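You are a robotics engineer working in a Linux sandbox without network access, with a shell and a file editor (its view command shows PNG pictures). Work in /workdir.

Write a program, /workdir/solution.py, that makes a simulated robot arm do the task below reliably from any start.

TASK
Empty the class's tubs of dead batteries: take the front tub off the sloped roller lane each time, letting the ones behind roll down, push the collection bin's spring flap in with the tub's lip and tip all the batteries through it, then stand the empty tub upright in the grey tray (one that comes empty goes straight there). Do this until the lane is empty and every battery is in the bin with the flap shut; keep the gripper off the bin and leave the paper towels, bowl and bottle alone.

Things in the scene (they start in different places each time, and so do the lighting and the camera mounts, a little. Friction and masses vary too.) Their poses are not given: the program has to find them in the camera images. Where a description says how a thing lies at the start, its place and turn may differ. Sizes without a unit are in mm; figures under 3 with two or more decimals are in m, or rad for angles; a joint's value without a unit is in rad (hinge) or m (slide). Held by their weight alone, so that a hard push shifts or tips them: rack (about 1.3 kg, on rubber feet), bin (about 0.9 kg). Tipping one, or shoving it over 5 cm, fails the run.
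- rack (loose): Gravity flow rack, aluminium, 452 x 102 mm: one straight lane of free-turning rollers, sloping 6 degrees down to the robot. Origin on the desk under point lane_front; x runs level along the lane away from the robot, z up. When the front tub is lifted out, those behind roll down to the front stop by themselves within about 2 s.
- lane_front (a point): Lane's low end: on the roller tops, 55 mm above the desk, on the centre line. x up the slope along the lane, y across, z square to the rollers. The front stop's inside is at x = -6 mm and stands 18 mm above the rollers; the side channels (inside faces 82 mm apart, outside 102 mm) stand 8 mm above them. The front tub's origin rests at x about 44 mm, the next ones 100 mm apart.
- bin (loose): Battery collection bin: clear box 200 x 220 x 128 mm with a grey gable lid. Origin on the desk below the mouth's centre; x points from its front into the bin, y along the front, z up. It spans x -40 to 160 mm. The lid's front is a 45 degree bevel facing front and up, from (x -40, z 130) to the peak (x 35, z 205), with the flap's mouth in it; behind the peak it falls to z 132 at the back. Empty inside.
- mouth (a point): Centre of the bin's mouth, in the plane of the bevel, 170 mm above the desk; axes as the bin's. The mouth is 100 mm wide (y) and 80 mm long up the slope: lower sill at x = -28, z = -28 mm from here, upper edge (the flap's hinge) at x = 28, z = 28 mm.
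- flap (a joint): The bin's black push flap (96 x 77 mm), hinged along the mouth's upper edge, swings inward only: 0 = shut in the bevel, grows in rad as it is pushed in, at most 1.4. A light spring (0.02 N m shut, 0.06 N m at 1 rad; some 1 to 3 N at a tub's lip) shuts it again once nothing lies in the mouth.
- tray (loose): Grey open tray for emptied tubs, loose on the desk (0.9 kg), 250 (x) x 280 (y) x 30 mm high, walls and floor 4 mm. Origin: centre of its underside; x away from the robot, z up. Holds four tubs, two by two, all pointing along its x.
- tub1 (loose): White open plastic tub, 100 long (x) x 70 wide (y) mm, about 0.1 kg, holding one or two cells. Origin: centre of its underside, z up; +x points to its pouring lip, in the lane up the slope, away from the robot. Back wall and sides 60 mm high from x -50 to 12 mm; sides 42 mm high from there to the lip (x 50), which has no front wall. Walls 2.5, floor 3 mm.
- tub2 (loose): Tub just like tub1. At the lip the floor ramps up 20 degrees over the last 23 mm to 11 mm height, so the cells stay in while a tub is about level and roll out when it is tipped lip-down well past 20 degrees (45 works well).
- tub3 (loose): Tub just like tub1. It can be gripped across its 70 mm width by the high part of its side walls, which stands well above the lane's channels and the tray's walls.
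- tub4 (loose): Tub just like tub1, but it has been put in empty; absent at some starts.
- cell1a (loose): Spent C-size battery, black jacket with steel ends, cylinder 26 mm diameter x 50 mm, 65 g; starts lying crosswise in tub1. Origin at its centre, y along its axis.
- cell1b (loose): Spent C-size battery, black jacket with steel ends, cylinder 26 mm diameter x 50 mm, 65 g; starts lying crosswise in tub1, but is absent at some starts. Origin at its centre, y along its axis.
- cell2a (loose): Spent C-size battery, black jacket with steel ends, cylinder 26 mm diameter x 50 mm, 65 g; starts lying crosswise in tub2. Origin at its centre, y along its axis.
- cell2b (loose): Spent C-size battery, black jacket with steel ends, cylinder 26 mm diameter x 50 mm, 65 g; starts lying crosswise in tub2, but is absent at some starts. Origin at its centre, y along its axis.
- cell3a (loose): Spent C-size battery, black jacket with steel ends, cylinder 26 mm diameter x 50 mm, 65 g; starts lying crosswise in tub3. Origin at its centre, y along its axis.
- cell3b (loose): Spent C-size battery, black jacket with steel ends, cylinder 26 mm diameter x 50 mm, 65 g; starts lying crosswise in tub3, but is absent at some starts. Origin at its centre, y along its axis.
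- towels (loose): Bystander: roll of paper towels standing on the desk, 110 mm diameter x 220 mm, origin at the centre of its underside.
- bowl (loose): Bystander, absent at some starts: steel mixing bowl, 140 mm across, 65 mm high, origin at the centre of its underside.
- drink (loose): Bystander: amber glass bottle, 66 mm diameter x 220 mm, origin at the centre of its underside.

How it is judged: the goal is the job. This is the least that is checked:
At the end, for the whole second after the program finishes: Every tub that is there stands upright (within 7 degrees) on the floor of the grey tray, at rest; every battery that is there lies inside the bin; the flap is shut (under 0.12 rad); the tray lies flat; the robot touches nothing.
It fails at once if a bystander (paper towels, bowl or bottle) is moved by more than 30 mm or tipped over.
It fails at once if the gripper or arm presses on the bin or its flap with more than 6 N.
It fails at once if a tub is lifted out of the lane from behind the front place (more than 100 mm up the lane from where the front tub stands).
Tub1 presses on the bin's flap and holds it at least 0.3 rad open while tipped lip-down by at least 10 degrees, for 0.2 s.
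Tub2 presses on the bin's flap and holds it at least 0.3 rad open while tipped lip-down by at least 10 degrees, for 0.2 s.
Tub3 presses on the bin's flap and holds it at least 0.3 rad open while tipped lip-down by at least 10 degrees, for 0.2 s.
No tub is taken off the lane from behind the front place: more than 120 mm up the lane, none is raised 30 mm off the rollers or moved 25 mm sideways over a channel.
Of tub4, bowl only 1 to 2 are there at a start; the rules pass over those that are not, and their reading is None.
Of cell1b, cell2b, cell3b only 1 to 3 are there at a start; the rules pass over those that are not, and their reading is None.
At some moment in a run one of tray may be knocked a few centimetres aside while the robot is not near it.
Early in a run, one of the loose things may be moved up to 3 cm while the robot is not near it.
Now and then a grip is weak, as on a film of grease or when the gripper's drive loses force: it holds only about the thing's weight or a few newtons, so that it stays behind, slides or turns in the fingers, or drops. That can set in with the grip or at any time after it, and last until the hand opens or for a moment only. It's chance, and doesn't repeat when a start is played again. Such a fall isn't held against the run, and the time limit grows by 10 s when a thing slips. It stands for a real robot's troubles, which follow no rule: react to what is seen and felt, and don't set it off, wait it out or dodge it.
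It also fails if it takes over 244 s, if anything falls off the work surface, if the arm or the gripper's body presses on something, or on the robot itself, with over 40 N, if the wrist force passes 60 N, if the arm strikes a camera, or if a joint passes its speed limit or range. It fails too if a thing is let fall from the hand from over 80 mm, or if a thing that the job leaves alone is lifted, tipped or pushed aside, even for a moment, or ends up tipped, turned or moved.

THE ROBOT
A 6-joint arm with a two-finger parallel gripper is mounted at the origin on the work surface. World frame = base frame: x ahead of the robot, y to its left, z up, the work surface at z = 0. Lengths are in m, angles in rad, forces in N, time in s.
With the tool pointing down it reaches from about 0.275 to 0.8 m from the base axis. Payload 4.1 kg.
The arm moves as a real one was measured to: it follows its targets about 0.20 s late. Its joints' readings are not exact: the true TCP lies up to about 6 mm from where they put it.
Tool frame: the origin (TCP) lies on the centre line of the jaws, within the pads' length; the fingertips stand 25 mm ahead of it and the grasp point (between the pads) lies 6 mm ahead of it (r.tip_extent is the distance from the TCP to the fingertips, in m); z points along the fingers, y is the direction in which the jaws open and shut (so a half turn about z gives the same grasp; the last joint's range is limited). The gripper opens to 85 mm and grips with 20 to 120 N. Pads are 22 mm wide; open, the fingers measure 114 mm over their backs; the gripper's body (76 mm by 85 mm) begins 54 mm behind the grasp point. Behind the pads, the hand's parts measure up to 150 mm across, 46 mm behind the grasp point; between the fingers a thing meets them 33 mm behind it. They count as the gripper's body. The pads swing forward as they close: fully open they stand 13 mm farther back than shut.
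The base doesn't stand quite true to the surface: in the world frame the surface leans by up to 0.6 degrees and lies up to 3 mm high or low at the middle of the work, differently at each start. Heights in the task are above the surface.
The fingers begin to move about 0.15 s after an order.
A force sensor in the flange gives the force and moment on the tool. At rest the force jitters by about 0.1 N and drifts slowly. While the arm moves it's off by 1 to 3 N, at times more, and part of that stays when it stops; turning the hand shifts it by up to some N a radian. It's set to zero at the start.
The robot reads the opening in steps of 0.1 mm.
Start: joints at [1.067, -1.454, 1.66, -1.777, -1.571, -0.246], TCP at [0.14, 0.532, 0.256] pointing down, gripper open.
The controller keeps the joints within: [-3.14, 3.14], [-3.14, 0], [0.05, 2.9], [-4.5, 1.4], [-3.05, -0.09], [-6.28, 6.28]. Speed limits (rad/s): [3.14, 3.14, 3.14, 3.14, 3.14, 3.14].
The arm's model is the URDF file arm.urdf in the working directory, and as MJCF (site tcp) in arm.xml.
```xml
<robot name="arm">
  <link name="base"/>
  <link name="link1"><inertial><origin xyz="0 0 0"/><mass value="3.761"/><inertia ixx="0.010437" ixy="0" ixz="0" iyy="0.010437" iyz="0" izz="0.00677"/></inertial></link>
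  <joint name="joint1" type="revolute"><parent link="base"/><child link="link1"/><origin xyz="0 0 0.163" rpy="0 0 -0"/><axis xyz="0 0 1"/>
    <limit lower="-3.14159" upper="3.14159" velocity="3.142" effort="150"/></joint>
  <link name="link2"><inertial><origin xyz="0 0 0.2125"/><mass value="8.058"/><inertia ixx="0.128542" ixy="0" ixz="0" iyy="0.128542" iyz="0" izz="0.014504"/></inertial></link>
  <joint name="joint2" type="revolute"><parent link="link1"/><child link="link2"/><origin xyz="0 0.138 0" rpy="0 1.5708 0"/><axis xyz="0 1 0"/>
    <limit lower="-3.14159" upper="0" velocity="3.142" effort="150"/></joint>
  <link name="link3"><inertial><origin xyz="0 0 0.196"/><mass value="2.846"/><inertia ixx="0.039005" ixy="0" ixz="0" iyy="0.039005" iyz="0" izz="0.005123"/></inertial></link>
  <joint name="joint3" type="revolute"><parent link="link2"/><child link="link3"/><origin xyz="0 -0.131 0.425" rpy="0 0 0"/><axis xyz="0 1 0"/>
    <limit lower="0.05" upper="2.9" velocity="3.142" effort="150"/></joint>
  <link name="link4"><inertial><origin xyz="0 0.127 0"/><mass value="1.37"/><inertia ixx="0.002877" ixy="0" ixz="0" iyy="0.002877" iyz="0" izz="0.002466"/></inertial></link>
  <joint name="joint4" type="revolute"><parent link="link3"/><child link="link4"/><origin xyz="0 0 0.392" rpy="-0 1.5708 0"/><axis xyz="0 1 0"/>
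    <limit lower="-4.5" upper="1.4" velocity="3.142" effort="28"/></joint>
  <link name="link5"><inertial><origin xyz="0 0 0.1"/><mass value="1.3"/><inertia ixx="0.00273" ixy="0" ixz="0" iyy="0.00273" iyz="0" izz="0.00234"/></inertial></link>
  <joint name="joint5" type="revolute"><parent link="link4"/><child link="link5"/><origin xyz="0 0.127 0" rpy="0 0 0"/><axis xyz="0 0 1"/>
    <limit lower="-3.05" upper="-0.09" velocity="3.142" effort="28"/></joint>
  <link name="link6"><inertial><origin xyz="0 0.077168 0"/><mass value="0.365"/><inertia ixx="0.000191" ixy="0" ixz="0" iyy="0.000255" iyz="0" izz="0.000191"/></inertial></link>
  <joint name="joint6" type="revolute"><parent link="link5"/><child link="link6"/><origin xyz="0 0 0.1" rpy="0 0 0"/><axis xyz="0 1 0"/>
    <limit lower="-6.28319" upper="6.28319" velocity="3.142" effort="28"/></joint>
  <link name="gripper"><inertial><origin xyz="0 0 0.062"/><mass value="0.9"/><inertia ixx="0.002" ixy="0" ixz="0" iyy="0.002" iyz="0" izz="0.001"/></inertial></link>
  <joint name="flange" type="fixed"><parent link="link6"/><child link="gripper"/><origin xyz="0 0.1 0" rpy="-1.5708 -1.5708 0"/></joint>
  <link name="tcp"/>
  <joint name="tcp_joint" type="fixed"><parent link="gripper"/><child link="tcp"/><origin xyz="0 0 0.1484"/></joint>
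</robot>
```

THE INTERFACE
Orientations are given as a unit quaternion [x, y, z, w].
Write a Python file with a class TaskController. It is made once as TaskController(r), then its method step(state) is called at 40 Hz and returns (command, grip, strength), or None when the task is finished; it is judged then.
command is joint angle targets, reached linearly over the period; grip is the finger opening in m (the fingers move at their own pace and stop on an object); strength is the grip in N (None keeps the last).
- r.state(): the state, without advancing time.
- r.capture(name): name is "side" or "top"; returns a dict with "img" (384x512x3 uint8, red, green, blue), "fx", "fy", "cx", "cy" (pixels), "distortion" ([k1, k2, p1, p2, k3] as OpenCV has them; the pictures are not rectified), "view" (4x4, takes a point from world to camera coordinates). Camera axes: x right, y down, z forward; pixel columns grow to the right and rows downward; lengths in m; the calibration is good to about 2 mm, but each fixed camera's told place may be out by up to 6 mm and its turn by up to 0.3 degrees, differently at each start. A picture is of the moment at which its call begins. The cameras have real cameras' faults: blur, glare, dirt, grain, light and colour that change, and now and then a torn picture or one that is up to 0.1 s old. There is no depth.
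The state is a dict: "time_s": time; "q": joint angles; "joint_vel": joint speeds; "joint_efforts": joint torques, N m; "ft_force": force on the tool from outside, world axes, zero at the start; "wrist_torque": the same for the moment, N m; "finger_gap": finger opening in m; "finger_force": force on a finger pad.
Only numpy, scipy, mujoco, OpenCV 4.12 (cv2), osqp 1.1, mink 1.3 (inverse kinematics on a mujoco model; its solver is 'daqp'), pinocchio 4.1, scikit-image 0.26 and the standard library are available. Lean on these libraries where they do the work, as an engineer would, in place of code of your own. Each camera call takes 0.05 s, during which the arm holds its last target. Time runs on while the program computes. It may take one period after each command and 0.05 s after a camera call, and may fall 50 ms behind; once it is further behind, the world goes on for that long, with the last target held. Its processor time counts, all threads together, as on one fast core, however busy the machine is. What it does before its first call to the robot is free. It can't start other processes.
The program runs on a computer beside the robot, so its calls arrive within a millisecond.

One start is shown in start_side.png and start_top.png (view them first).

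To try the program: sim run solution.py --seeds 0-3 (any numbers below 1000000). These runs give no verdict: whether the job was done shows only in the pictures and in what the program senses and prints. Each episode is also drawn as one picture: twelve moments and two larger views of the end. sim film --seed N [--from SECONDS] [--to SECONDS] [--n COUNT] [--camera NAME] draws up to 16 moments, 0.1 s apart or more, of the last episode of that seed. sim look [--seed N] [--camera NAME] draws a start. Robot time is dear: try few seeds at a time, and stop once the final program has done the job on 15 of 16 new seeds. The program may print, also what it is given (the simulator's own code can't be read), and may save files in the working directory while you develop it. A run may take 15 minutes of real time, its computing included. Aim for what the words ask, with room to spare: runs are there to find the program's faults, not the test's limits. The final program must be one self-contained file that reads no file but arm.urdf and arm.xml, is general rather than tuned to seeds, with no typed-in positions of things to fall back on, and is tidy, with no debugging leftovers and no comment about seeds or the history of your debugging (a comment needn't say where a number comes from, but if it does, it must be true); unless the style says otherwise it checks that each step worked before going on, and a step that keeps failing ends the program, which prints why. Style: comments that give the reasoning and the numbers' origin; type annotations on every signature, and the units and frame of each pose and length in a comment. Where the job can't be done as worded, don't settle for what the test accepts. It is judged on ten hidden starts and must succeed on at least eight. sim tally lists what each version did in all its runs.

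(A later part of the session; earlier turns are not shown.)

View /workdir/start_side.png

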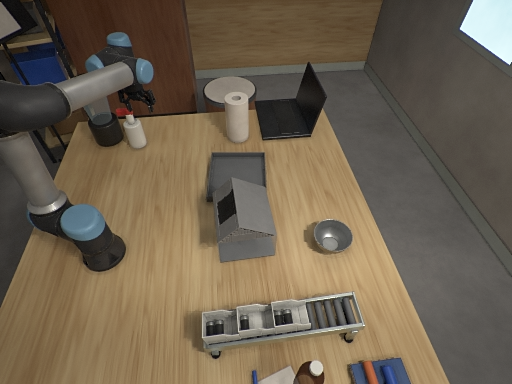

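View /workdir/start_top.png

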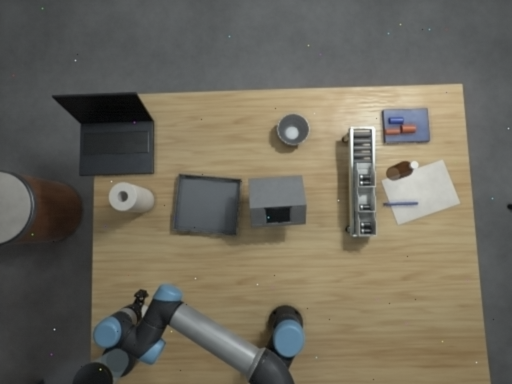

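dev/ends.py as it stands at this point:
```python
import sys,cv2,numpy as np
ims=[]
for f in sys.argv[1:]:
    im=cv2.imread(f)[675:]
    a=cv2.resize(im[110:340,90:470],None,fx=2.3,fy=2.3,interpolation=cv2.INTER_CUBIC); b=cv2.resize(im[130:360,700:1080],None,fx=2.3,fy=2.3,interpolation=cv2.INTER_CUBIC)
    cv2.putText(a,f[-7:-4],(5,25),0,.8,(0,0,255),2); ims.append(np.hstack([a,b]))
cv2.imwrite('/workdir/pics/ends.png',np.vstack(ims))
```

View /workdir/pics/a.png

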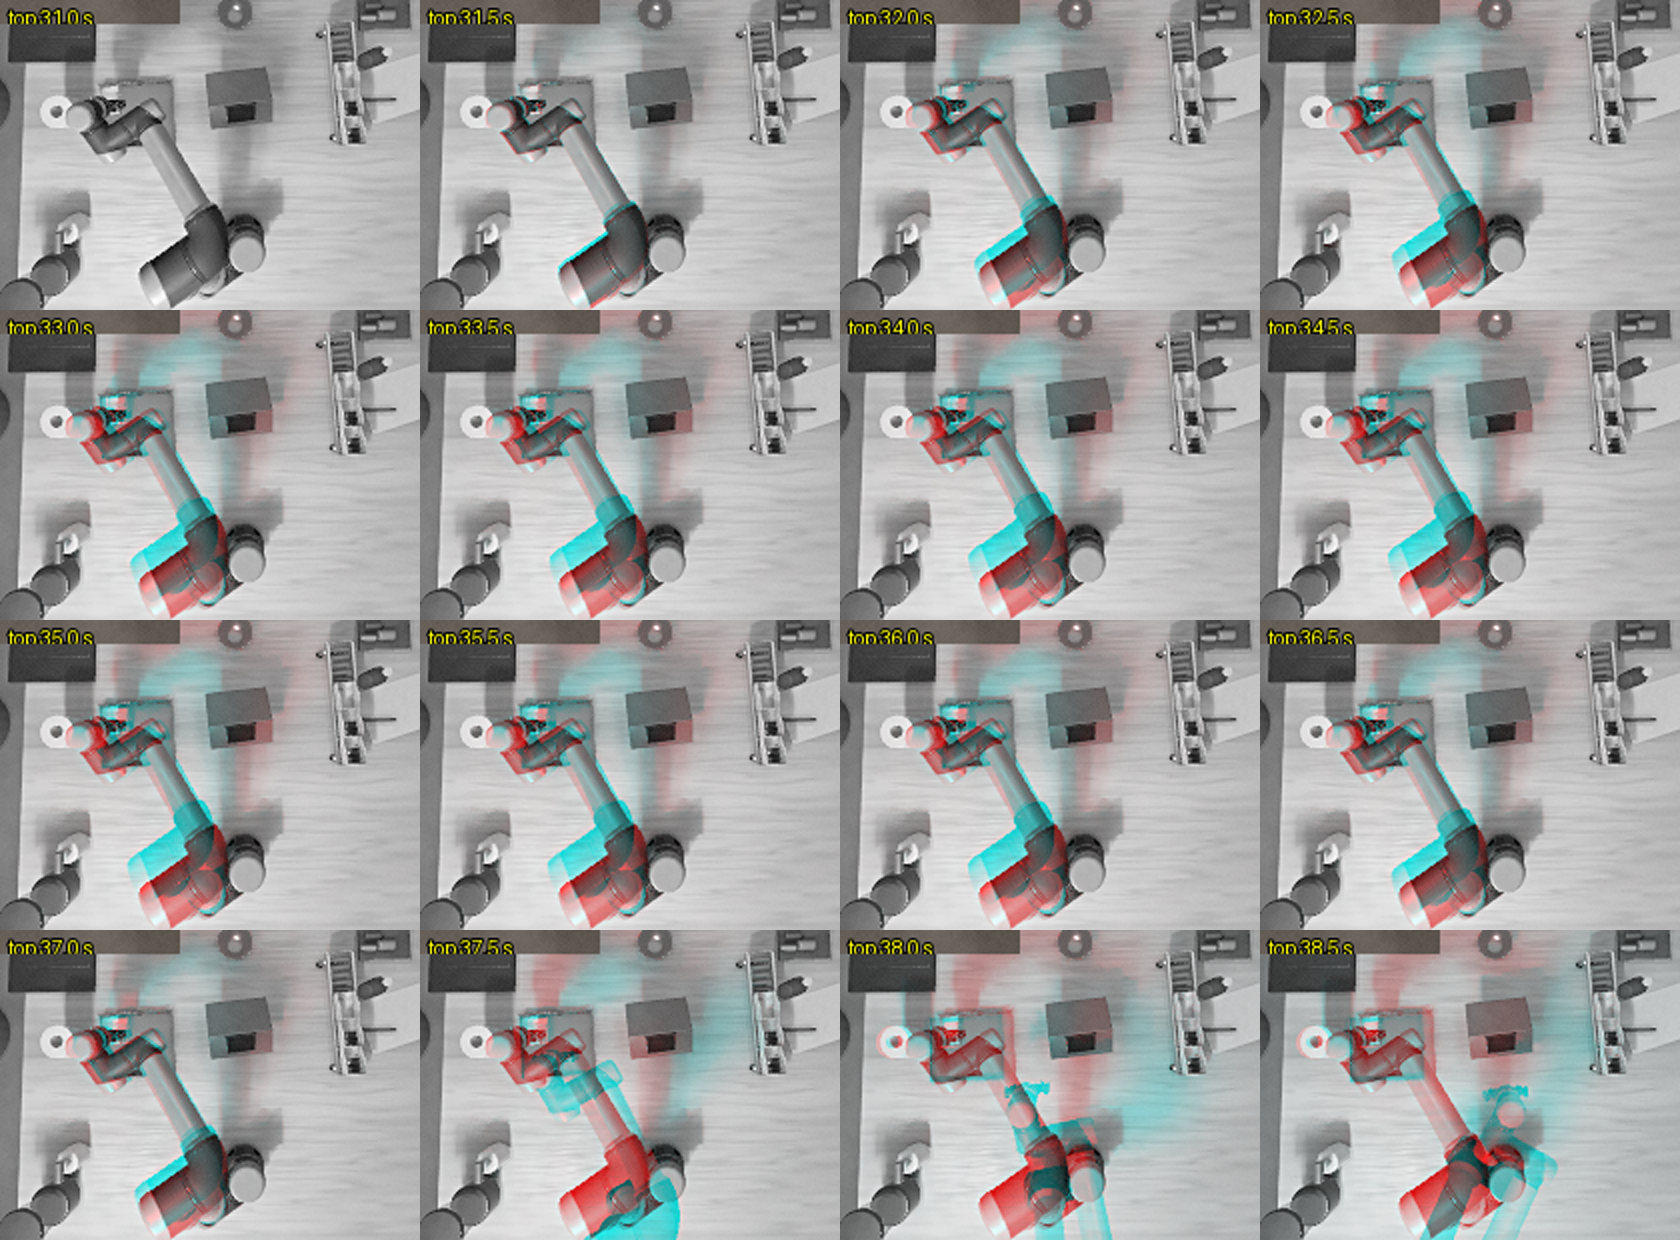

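```bash
cd /workdir && sim run solution.py --seeds 104-107 | tee /tmp/last.txt; python dev/ends.py $(grep -oP 'picture: \K\S+' /tmp/last.txt); sim tally | tail -1
```

View /workdir/pics/ends.png

```text
seed 104: ran (108.22 s, 4.45 s of it while the program computed)
  peaks (forces smoothed over 0.04 s; joint_speed as a share of its limit): {'wrist_N': 24.92, 'joint_speed': 0.51}
  printed:
    36 s: 1 of 4 tubs in the tray.
    62 s: 2 of 4 tubs in the tray.
    88 s: 3 of 4 tubs in the tray.
    104 s: 4 of 4 tubs in the tray.
    Done: the lane is empty, the tubs stand empty in the tray, the flap is shut.
seed 105: ran (91.88 s, 3.81 s of it while the program computed)
  peaks (forces smoothed over 0.04 s; joint_speed as a share of its limit): {'wrist_N': 17.6, 'joint_speed': 0.5}
  printed:
    36 s: 1 of 3 tubs in the tray.
    62 s: 2 of 3 tubs in the tray.
    88 s: 3 of 3 tubs in the tray.
    Done: the lane is empty, the tubs stand empty in the tray, the flap is shut.
seed 106: ran (109.55 s, 3.85 s of it while the program computed)
  peaks (forces smoothed over 0.04 s; joint_speed as a share of its limit): {'wrist_N': 21.2, 'joint_speed': 0.51}
  printed:
    36 s: 1 of 4 tubs in the tray.
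    62 s: 2 of 4 tubs in the tray.
    88 s: 3 of 4 tubs in the tray.
    105 s: 4 of 4 tubs in the tray.
    Done: the lane is empty, the tubs stand empty in the tray, the flap is shut.
seed 107: ran (109.37 s, 4.14 s of it while the program computed)
  peaks (forces smoothed over 0.04 s; joint_speed as a share of its limit): {'wrist_N': 24.42, 'joint_speed': 0.5}
  printed:
    36 s: 1 of 4 tubs in the tray.
    64 s: 2 of 4 tubs in the tray.
    90 s: 3 of 4 tubs in the tray.
    106 s: 4 of 4 tubs in the tray.
    Done: the lane is empty, the tubs stand empty in the tray, the flap is shut.
seed 104 drawn, picture: /workdir/pics/film_63_104.png
seed 105 drawn, picture: /workdir/pics/film_63_105.png
seed 106 drawn, picture: /workdir/pics/film_63_106.png
seed 107 drawn, picture: /workdir/pics/film_63_107.png
4 run
version 14, solution.py as it stands: 8 runs, on seeds 100-107; peak wrist force 27 N, highest fall 122 mm, largest shift of a thing to be left alone 14 mm
```

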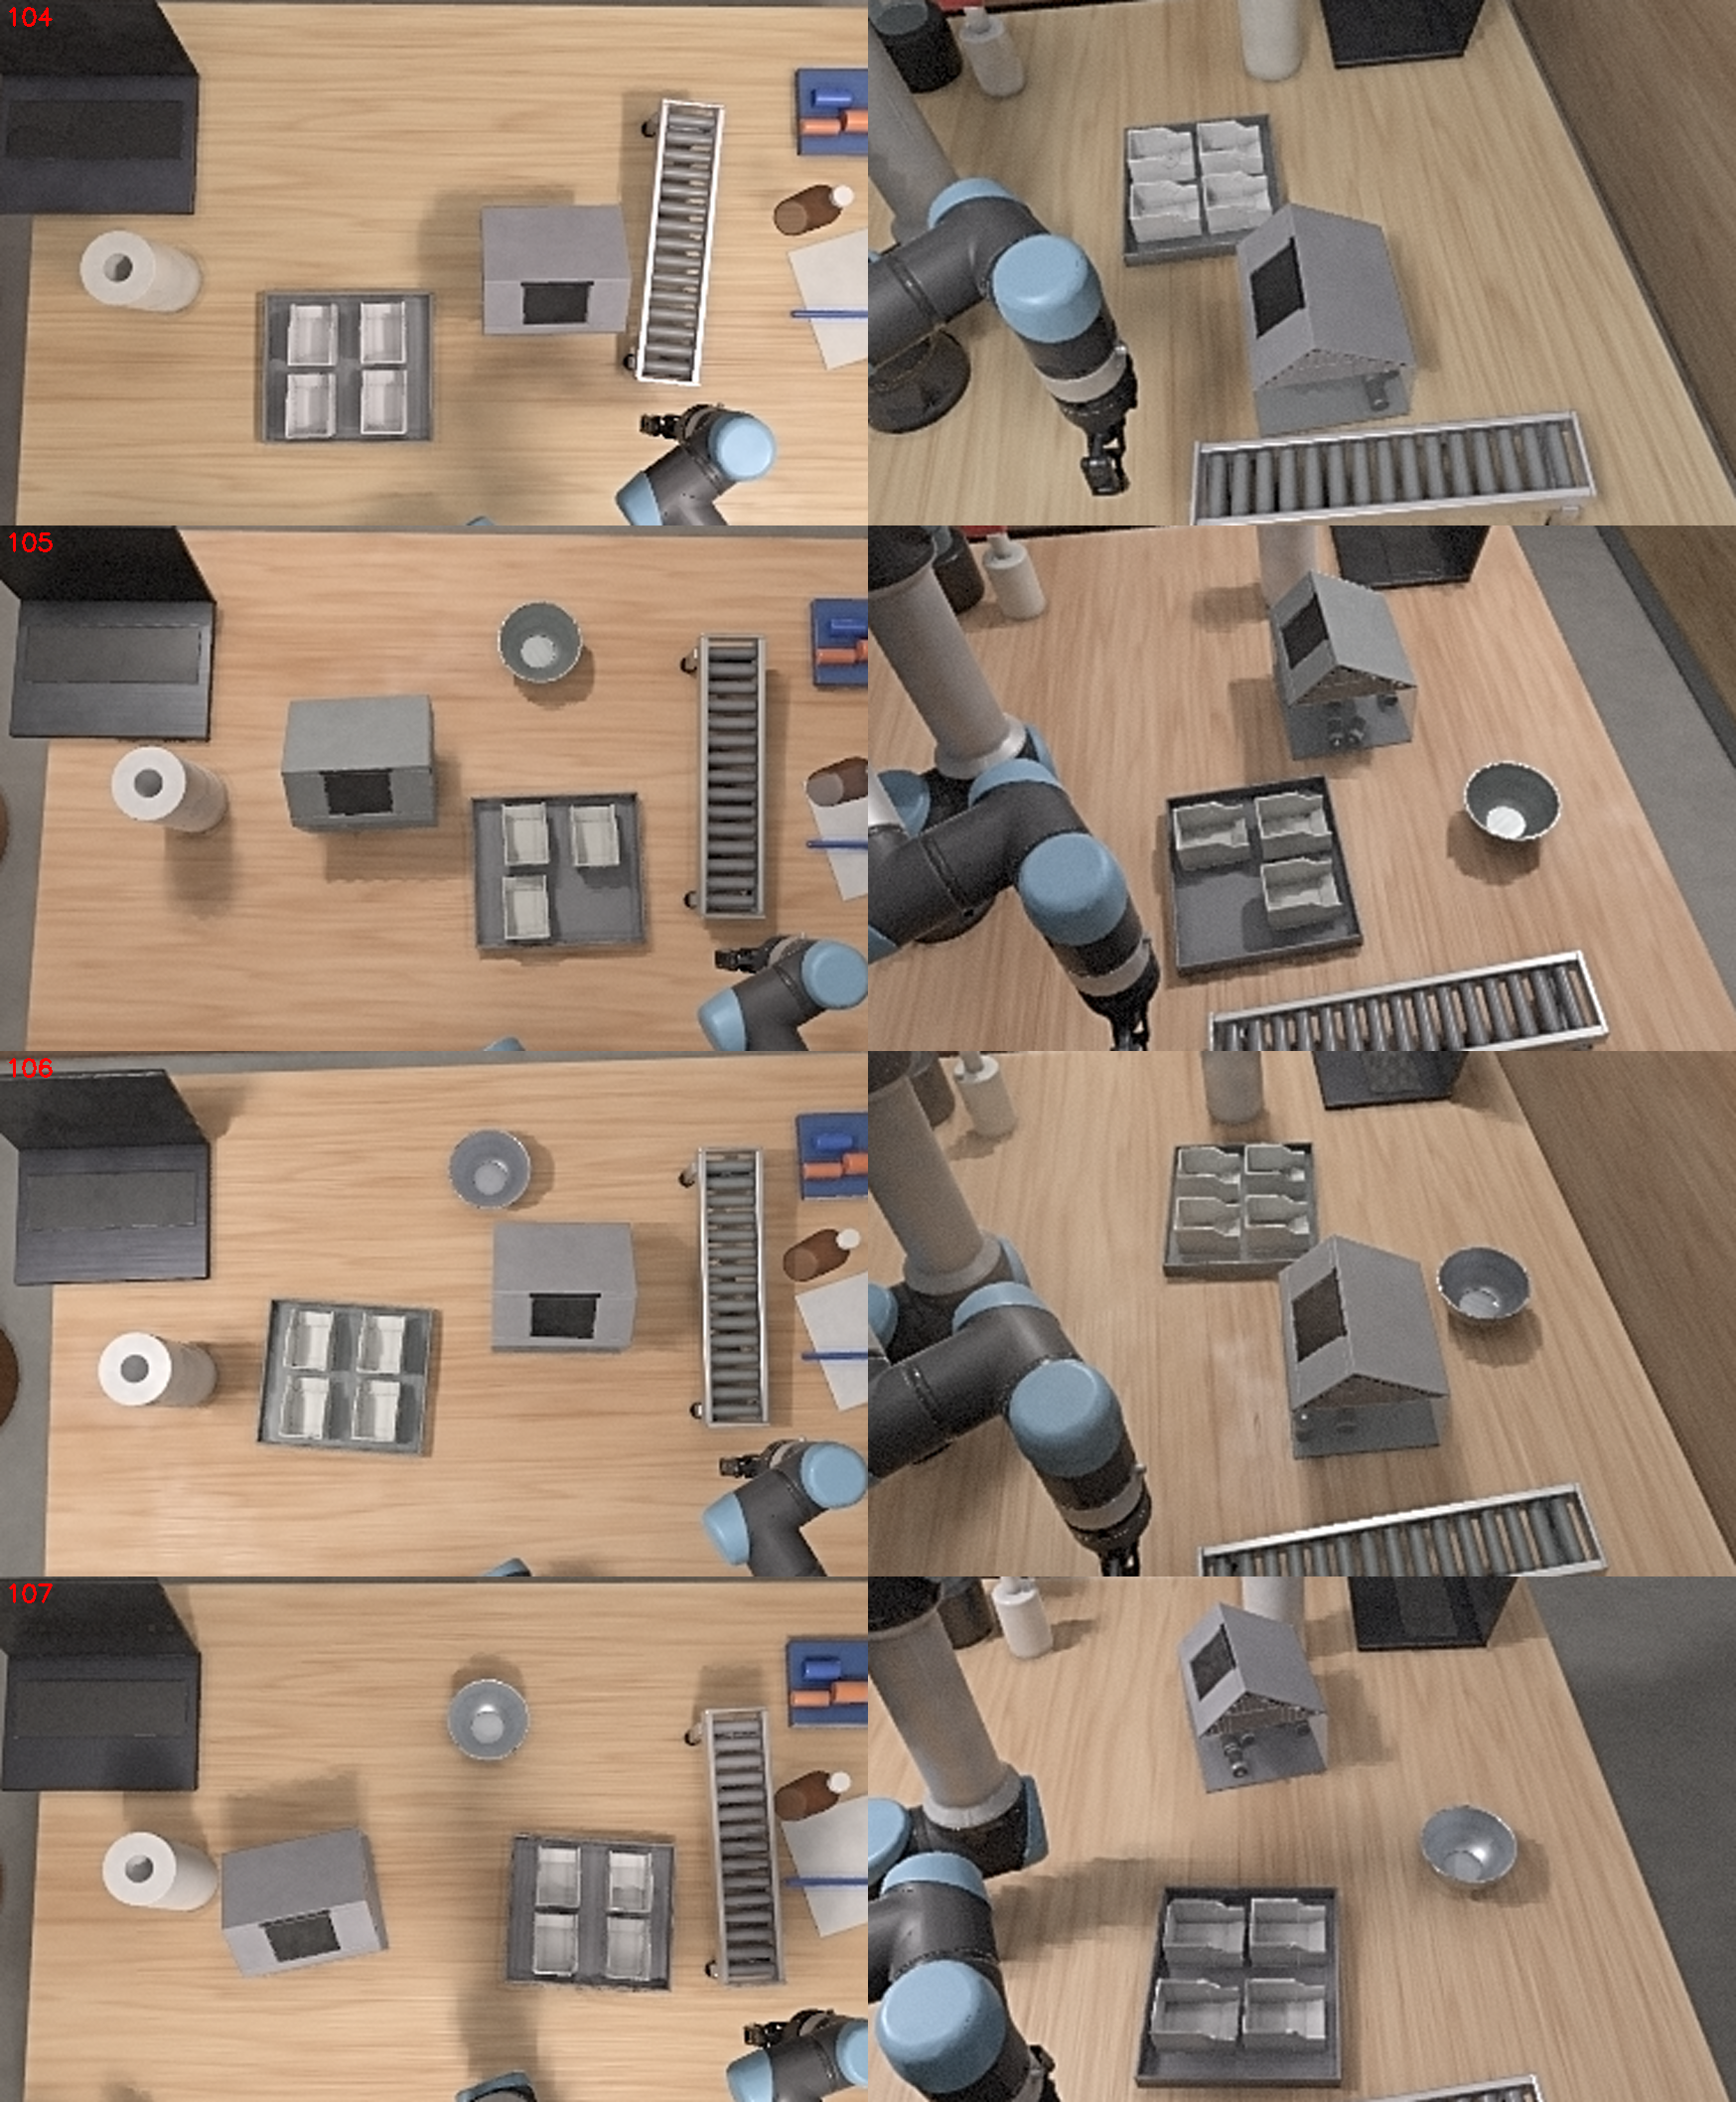

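```bash
cd /workdir && sim run solution.py --seeds 108-111 | tee /tmp/last.txt; python dev/ends.py $(grep -oP 'picture: \K\S+' /tmp/last.txt); sim tally | tail -1
```

View /workdir/pics/ends.png

```text
seed 108: ran (108.81 s, 4.28 s of it while the program computed)
  peaks (forces smoothed over 0.04 s; joint_speed as a share of its limit): {'wrist_N': 26.56, 'joint_speed': 0.51}
  printed:
    37 s: 1 of 4 tubs in the tray.
    64 s: 2 of 4 tubs in the tray.
    90 s: 3 of 4 tubs in the tray.
    105 s: 4 of 4 tubs in the tray.
    Done: the lane is empty, the tubs stand empty in the tray, the flap is shut.
seed 109: ran (113.89 s, 4.59 s of it while the program computed)
  peaks (forces smoothed over 0.04 s; joint_speed as a share of its limit): {'wrist_N': 21.24, 'joint_speed': 0.5}
  printed:
    36 s: 1 of 4 tubs in the tray.
    64 s: 2 of 4 tubs in the tray.
    91 s: 3 of 4 tubs in the tray.
    109 s: 4 of 4 tubs in the tray.
    Done: the lane is empty, the tubs stand empty in the tray, the flap is shut.
seed 110: ran (94.22 s, 4.14 s of it while the program computed)
  peaks (forces smoothed over 0.04 s; joint_speed as a share of its limit): {'wrist_N': 16.22, 'joint_speed': 0.51}
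  printed:
    37 s: 1 of 3 tubs in the tray.
    63 s: 2 of 3 tubs in the tray.
    90 s: 3 of 3 tubs in the tray.
    Done: the lane is empty, the tubs stand empty in the tray, the flap is shut.
seed 111: ran (113.42 s, 4.5 s of it while the program computed)
  peaks (forces smoothed over 0.04 s; joint_speed as a share of its limit): {'wrist_N': 17.18, 'joint_speed': 0.5}
  printed:
    36 s: 1 of 4 tubs in the tray.
    63 s: 2 of 4 tubs in the tray.
    90 s: 3 of 4 tubs in the tray.
    109 s: 4 of 4 tubs in the tray.
    Done: the lane is empty, the tubs stand empty in the tray, the flap is shut.
seed 108 drawn, picture: /workdir/pics/film_67_108.png
seed 109 drawn, picture: /workdir/pics/film_67_109.png
seed 110 drawn, picture: /workdir/pics/film_67_110.png
seed 111 drawn, picture: /workdir/pics/film_67_111.png
4 run
version 14, solution.py as it stands: 12 runs, on seeds 100-111; peak wrist force 27 N, highest fall 122 mm, largest shift of a thing to be left alone 14 mm
```

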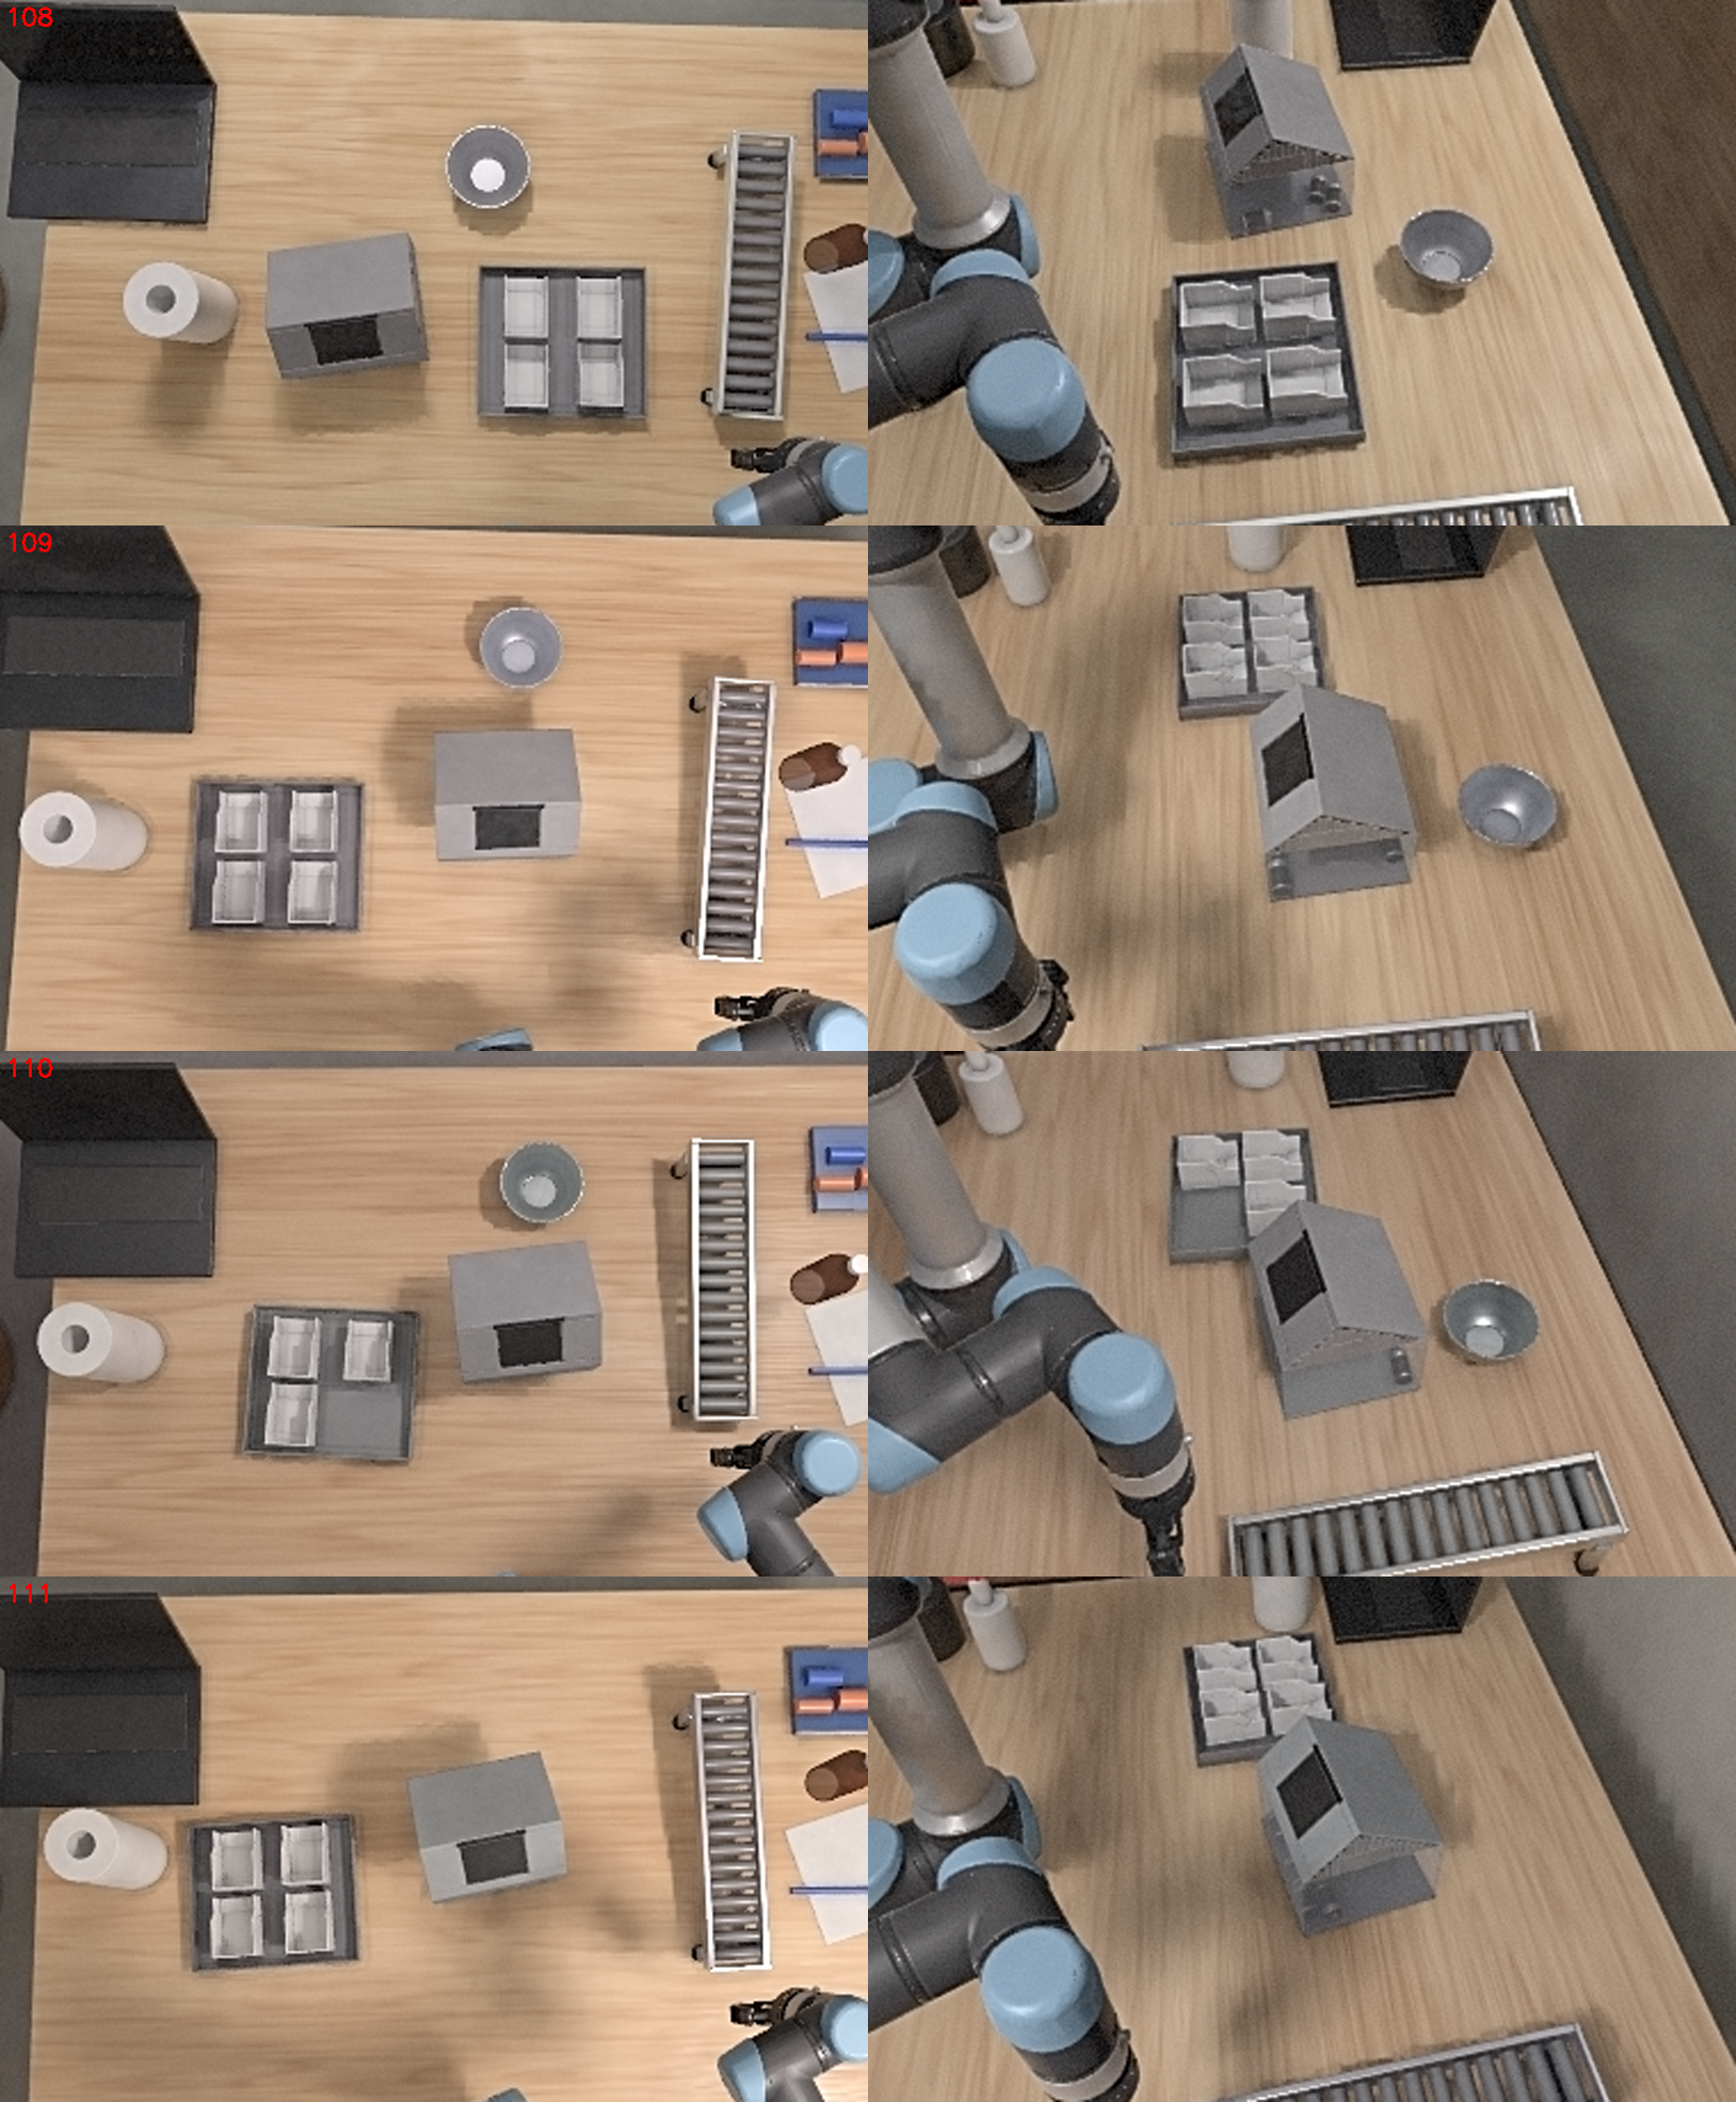

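```bash
cd /workdir && sim run solution.py --seeds 112-115 | tee /tmp/last.txt; python dev/ends.py $(grep -oP 'picture: \K\S+' /tmp/last.txt); sim tally
```

View /workdir/pics/ends.png

```text
seed 112: ran (111.32 s, 4.1 s of it while the program computed)
  peaks (forces smoothed over 0.04 s; joint_speed as a share of its limit): {'wrist_N': 26.18, 'joint_speed': 0.51}
  printed:
    37 s: 1 of 4 tubs in the tray.
    63 s: 2 of 4 tubs in the tray.
    90 s: 3 of 4 tubs in the tray.
    107 s: 4 of 4 tubs in the tray.
    Done: the lane is empty, the tubs stand empty in the tray, the flap is shut.
seed 113: ran (123.12 s, 4.45 s of it while the program computed)
  peaks (forces smoothed over 0.04 s; joint_speed as a share of its limit): {'wrist_N': 29.49, 'joint_speed': 0.51}
  printed:
    36 s: 1 of 4 tubs in the tray.
    63 s: 2 of 4 tubs in the tray.
    89 s: 3 of 4 tubs in the tray.
    96 s: no firm grip (70 mm, 3 N); trying again.
    104 s: no firm grip (70 mm, 3 N); trying again.
    120 s: 4 of 4 tubs in the tray.
    Done: the lane is empty, the tubs stand empty in the tray, the flap is shut.
seed 114: ran (110.96 s, 3.93 s of it while the program computed)
  peaks (forces smoothed over 0.04 s; joint_speed as a share of its limit): {'wrist_N': 26.25, 'joint_speed': 0.5}
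  printed:
    36 s: 1 of 4 tubs in the tray.
    62 s: 2 of 4 tubs in the tray.
    89 s: 3 of 4 tubs in the tray.
    107 s: 4 of 4 tubs in the tray.
    Done: the lane is empty, the tubs stand empty in the tray, the flap is shut.
seed 115: ran (136.98 s, 5.98 s of it while the program computed)
  peaks (forces smoothed over 0.04 s; joint_speed as a share of its limit): {'wrist_N': 25.24, 'joint_speed': 0.5}
  printed:
    36 s: 1 of 4 tubs in the tray.
    63 s: 2 of 4 tubs in the tray.
    70 s: no firm grip (70 mm, 8 N); trying again.
    79 s: the grip went weak; trying again.
    118 s: 3 of 4 tubs in the tray.
    134 s: 4 of 4 tubs in the tray.
    Done: the lane is empty, the tubs stand empty in the tray, the flap is shut.
seed 112 drawn, picture: /workdir/pics/film_71_112.png
seed 113 drawn, picture: /workdir/pics/film_71_113.png
seed 114 drawn, picture: /workdir/pics/film_71_114.png
seed 115 drawn, picture: /workdir/pics/film_71_115.png
4 run
versions 1-2: 20 runs
version 3, dev/probe.py: 1 runs, on seeds 2; peak wrist force 30 N, highest fall 109 mm, largest shift of a thing to be left alone 0 mm
version 4, dev/probe2.py: 4 runs, on seeds 0-3; peak wrist force 1 N, highest fall 0 mm, largest shift of a thing to be left alone 0 mm
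version 5, dev/try.py: 4 runs, on seeds 0-3; peak wrist force 27 N, highest fall 0 mm, largest shift of a thing to be left alone 0 mm
version 6, dev/try.py: 4 runs, on seeds 0-3; peak wrist force 30 N, highest fall 103 mm, largest shift of a thing to be left alone 0 mm
version 7, dev/try.py: 4 runs, on seeds 4-7; peak wrist force 65 N, highest fall 112 mm, largest shift of a thing to be left alone 0 mm
version 8, dev/try.py: 4 runs, on seeds 8-11; peak wrist force 32 N, highest fall 35 mm, largest shift of a thing to be left alone 0 mm
version 9, dev/try.py: 4 runs, on seeds 12-15; peak wrist force 29 N, highest fall 616 mm, largest shift of a thing to be left alone 0 mm
version 10, dev/try.py: 4 runs, on seeds 12-15; peak wrist force 29 N, highest fall 125 mm, largest shift of a thing to be left alone 0 mm
version 11, dev/try.py: 2 runs, on seeds 14-15; peak wrist force 40 N, highest fall 100 mm, largest shift of a thing to be left alone 0 mm
version 12, dev/try.py: 3 runs, on seeds 13-15; peak wrist force 36 N, highest fall 138 mm, largest shift of a thing to be left alone 0 mm
version 13, dev/try.py: 1 runs, on seeds 15; peak wrist force 22 N, highest fall 94 mm, largest shift of a thing to be left alone 0 mm
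version 14, solution.py as it stands: 16 runs, on seeds 100-115; peak wrist force 30 N, highest fall 122 mm, largest shift of a thing to be left alone 14 mm
```

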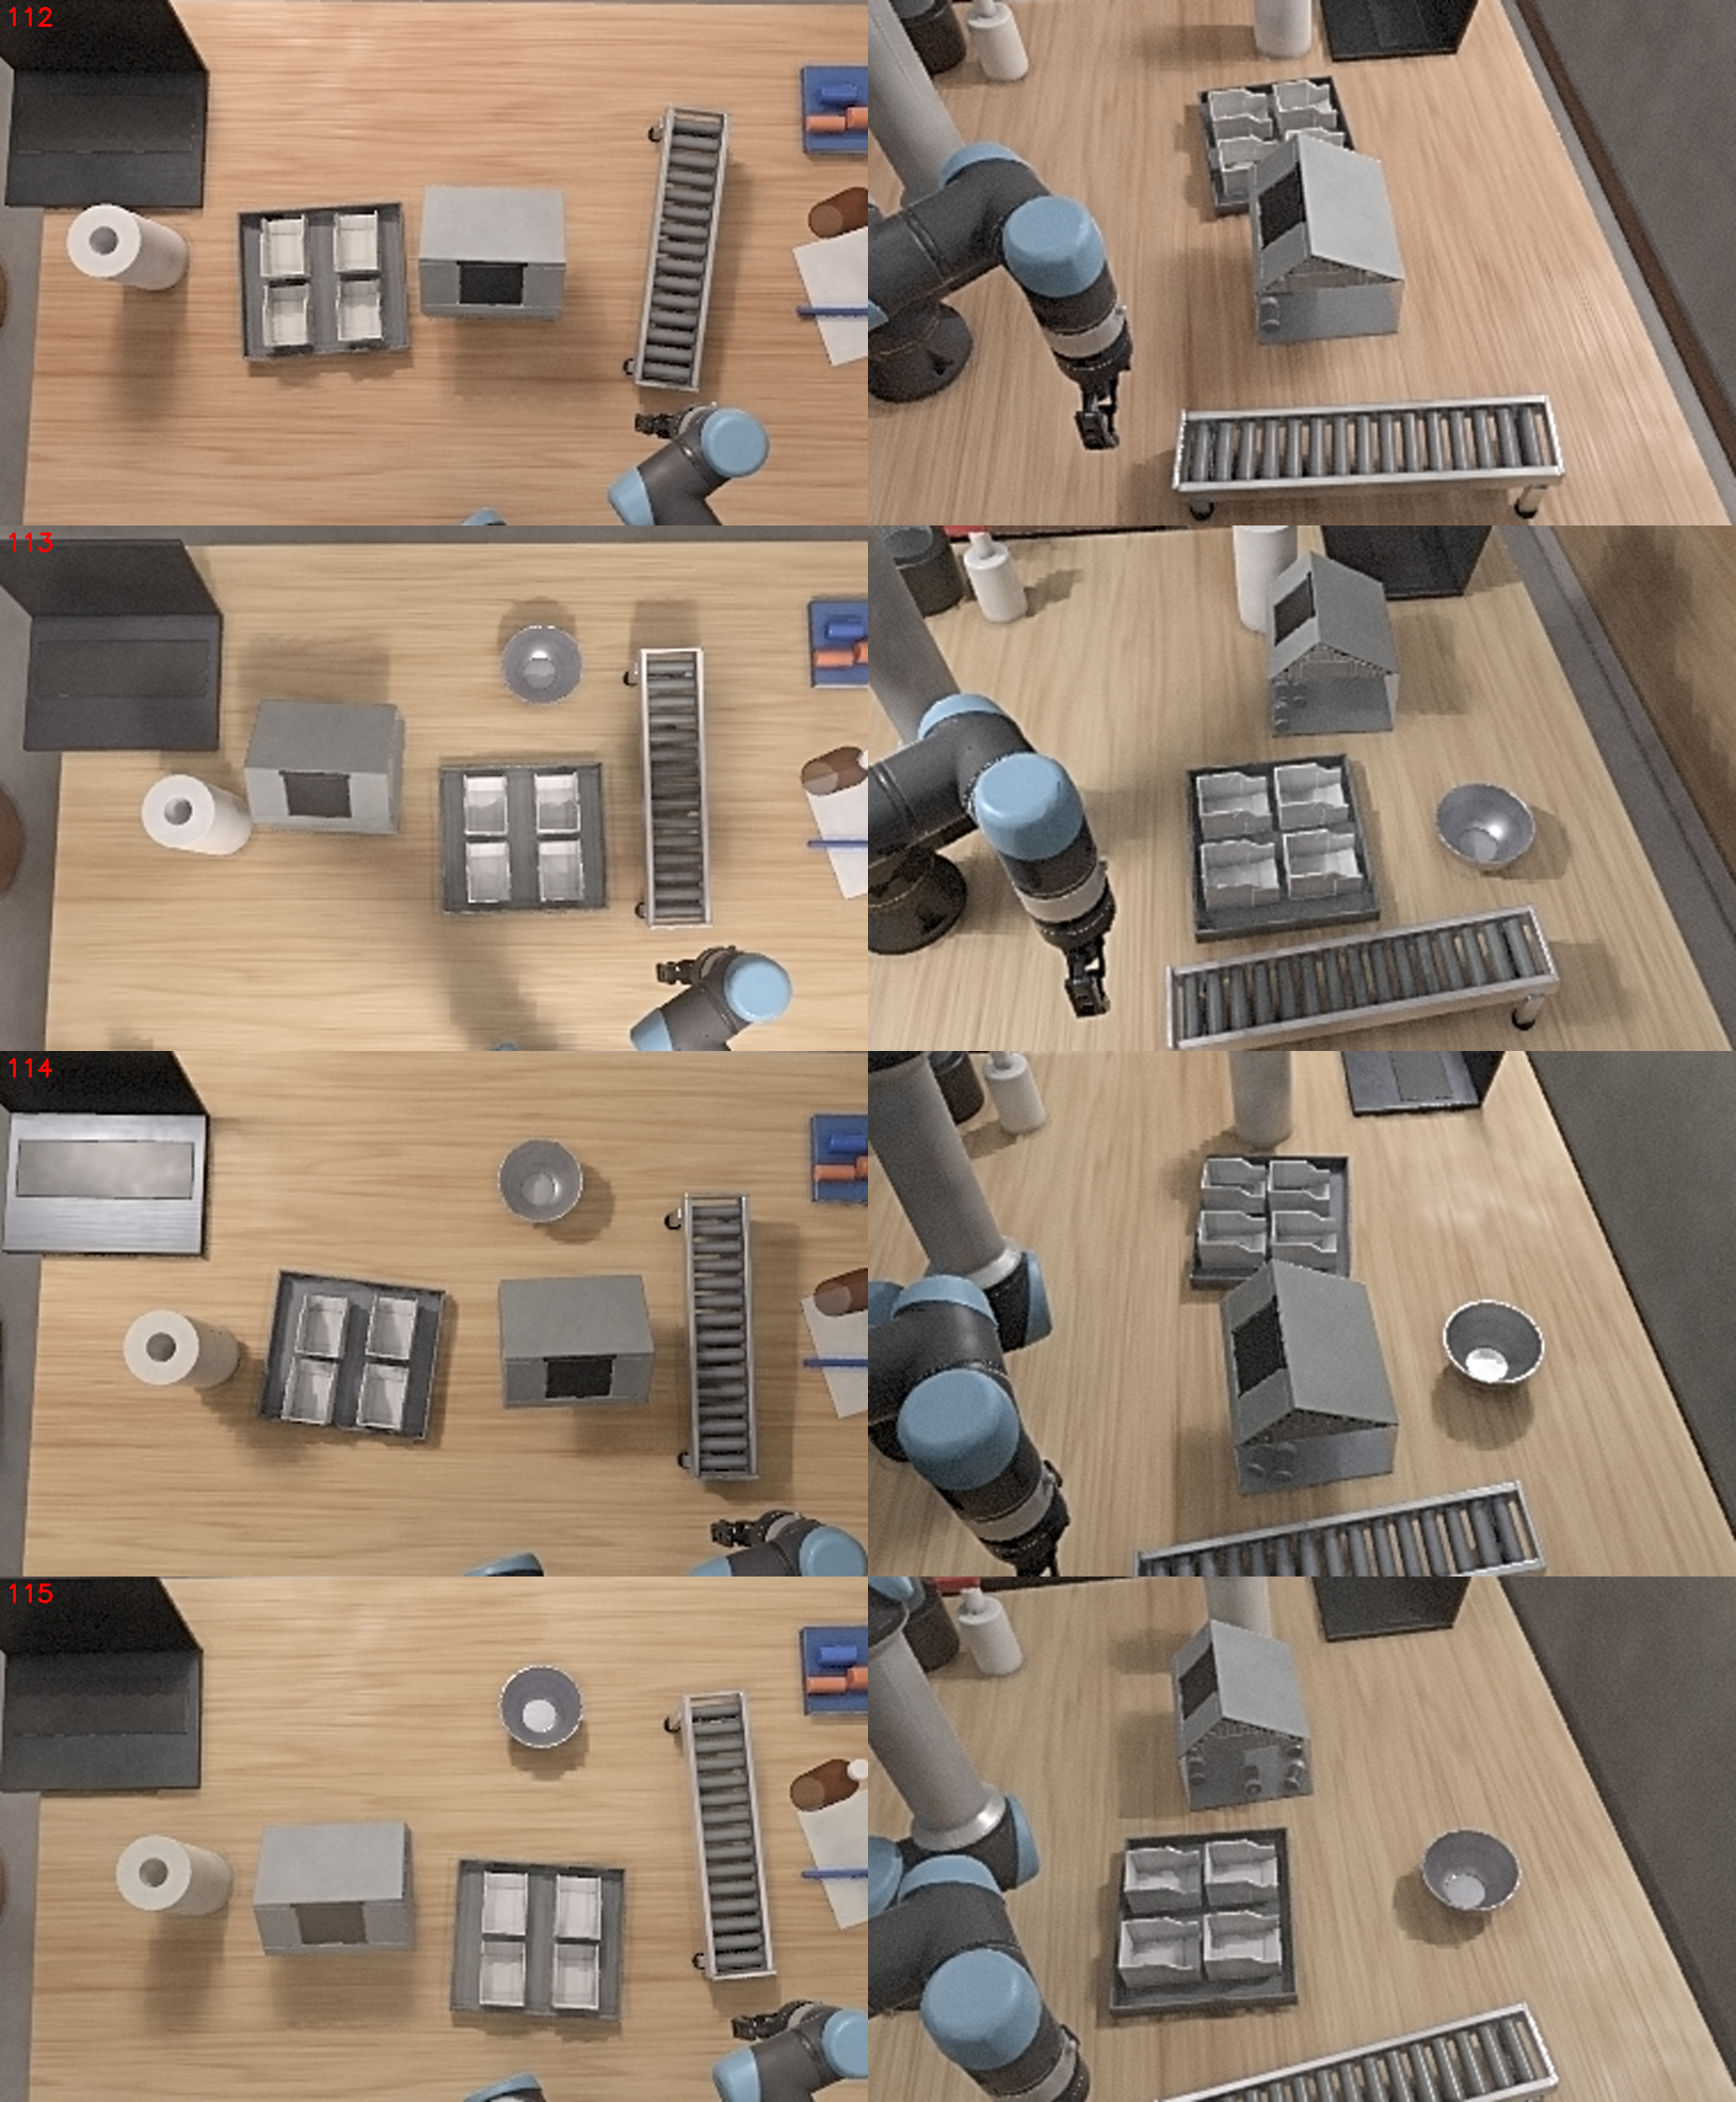

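```bash
cd /workdir && a=$(sim film --seed 115 --from 0 --to 136 --n 2 --camera top | awk '{print $2}'); b=$(sim film --seed 115 --from 77 --to 100 --n 12 | awk '{print $2}'); python - $a $b <<'E'
import cv2,sys,numpy as np
a,b=(cv2.imread(f) for f in sys.argv[1:]); a=cv2.resize(a,None,fx=b.shape[1]/a.shape[1],fy=b.shape[1]/a.shape[1]); cv2.imwrite('pics/a.png',np.vstack([a,b]))
E
grep -n -i "seed\|debug\|trace\|open(" solution.py; wc -l solution.py
```

View /workdir/pics/a.png

```text
1344 solution.py
```

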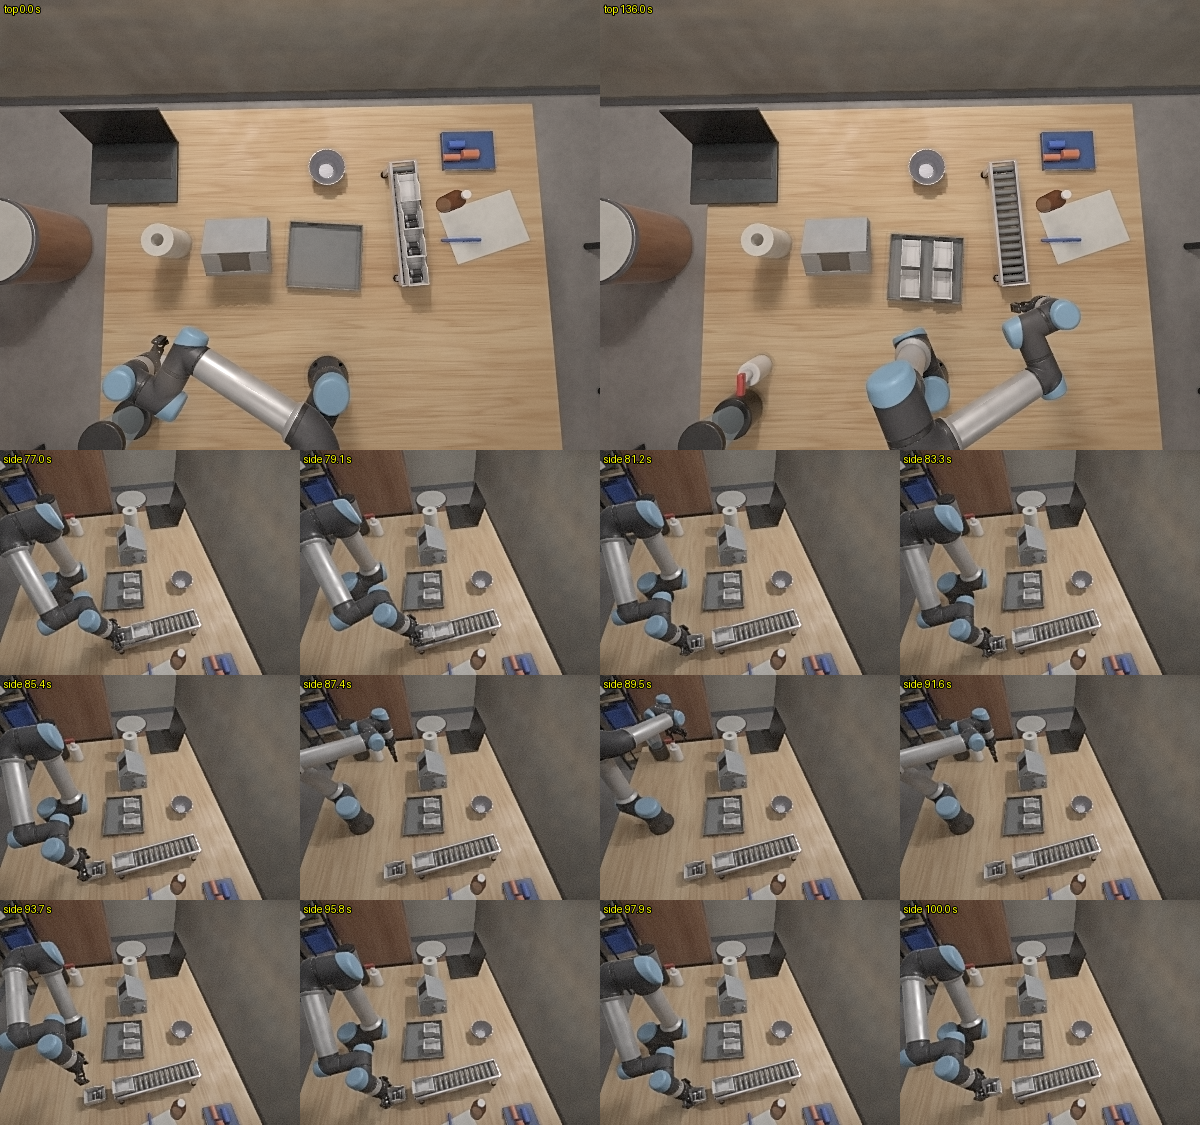

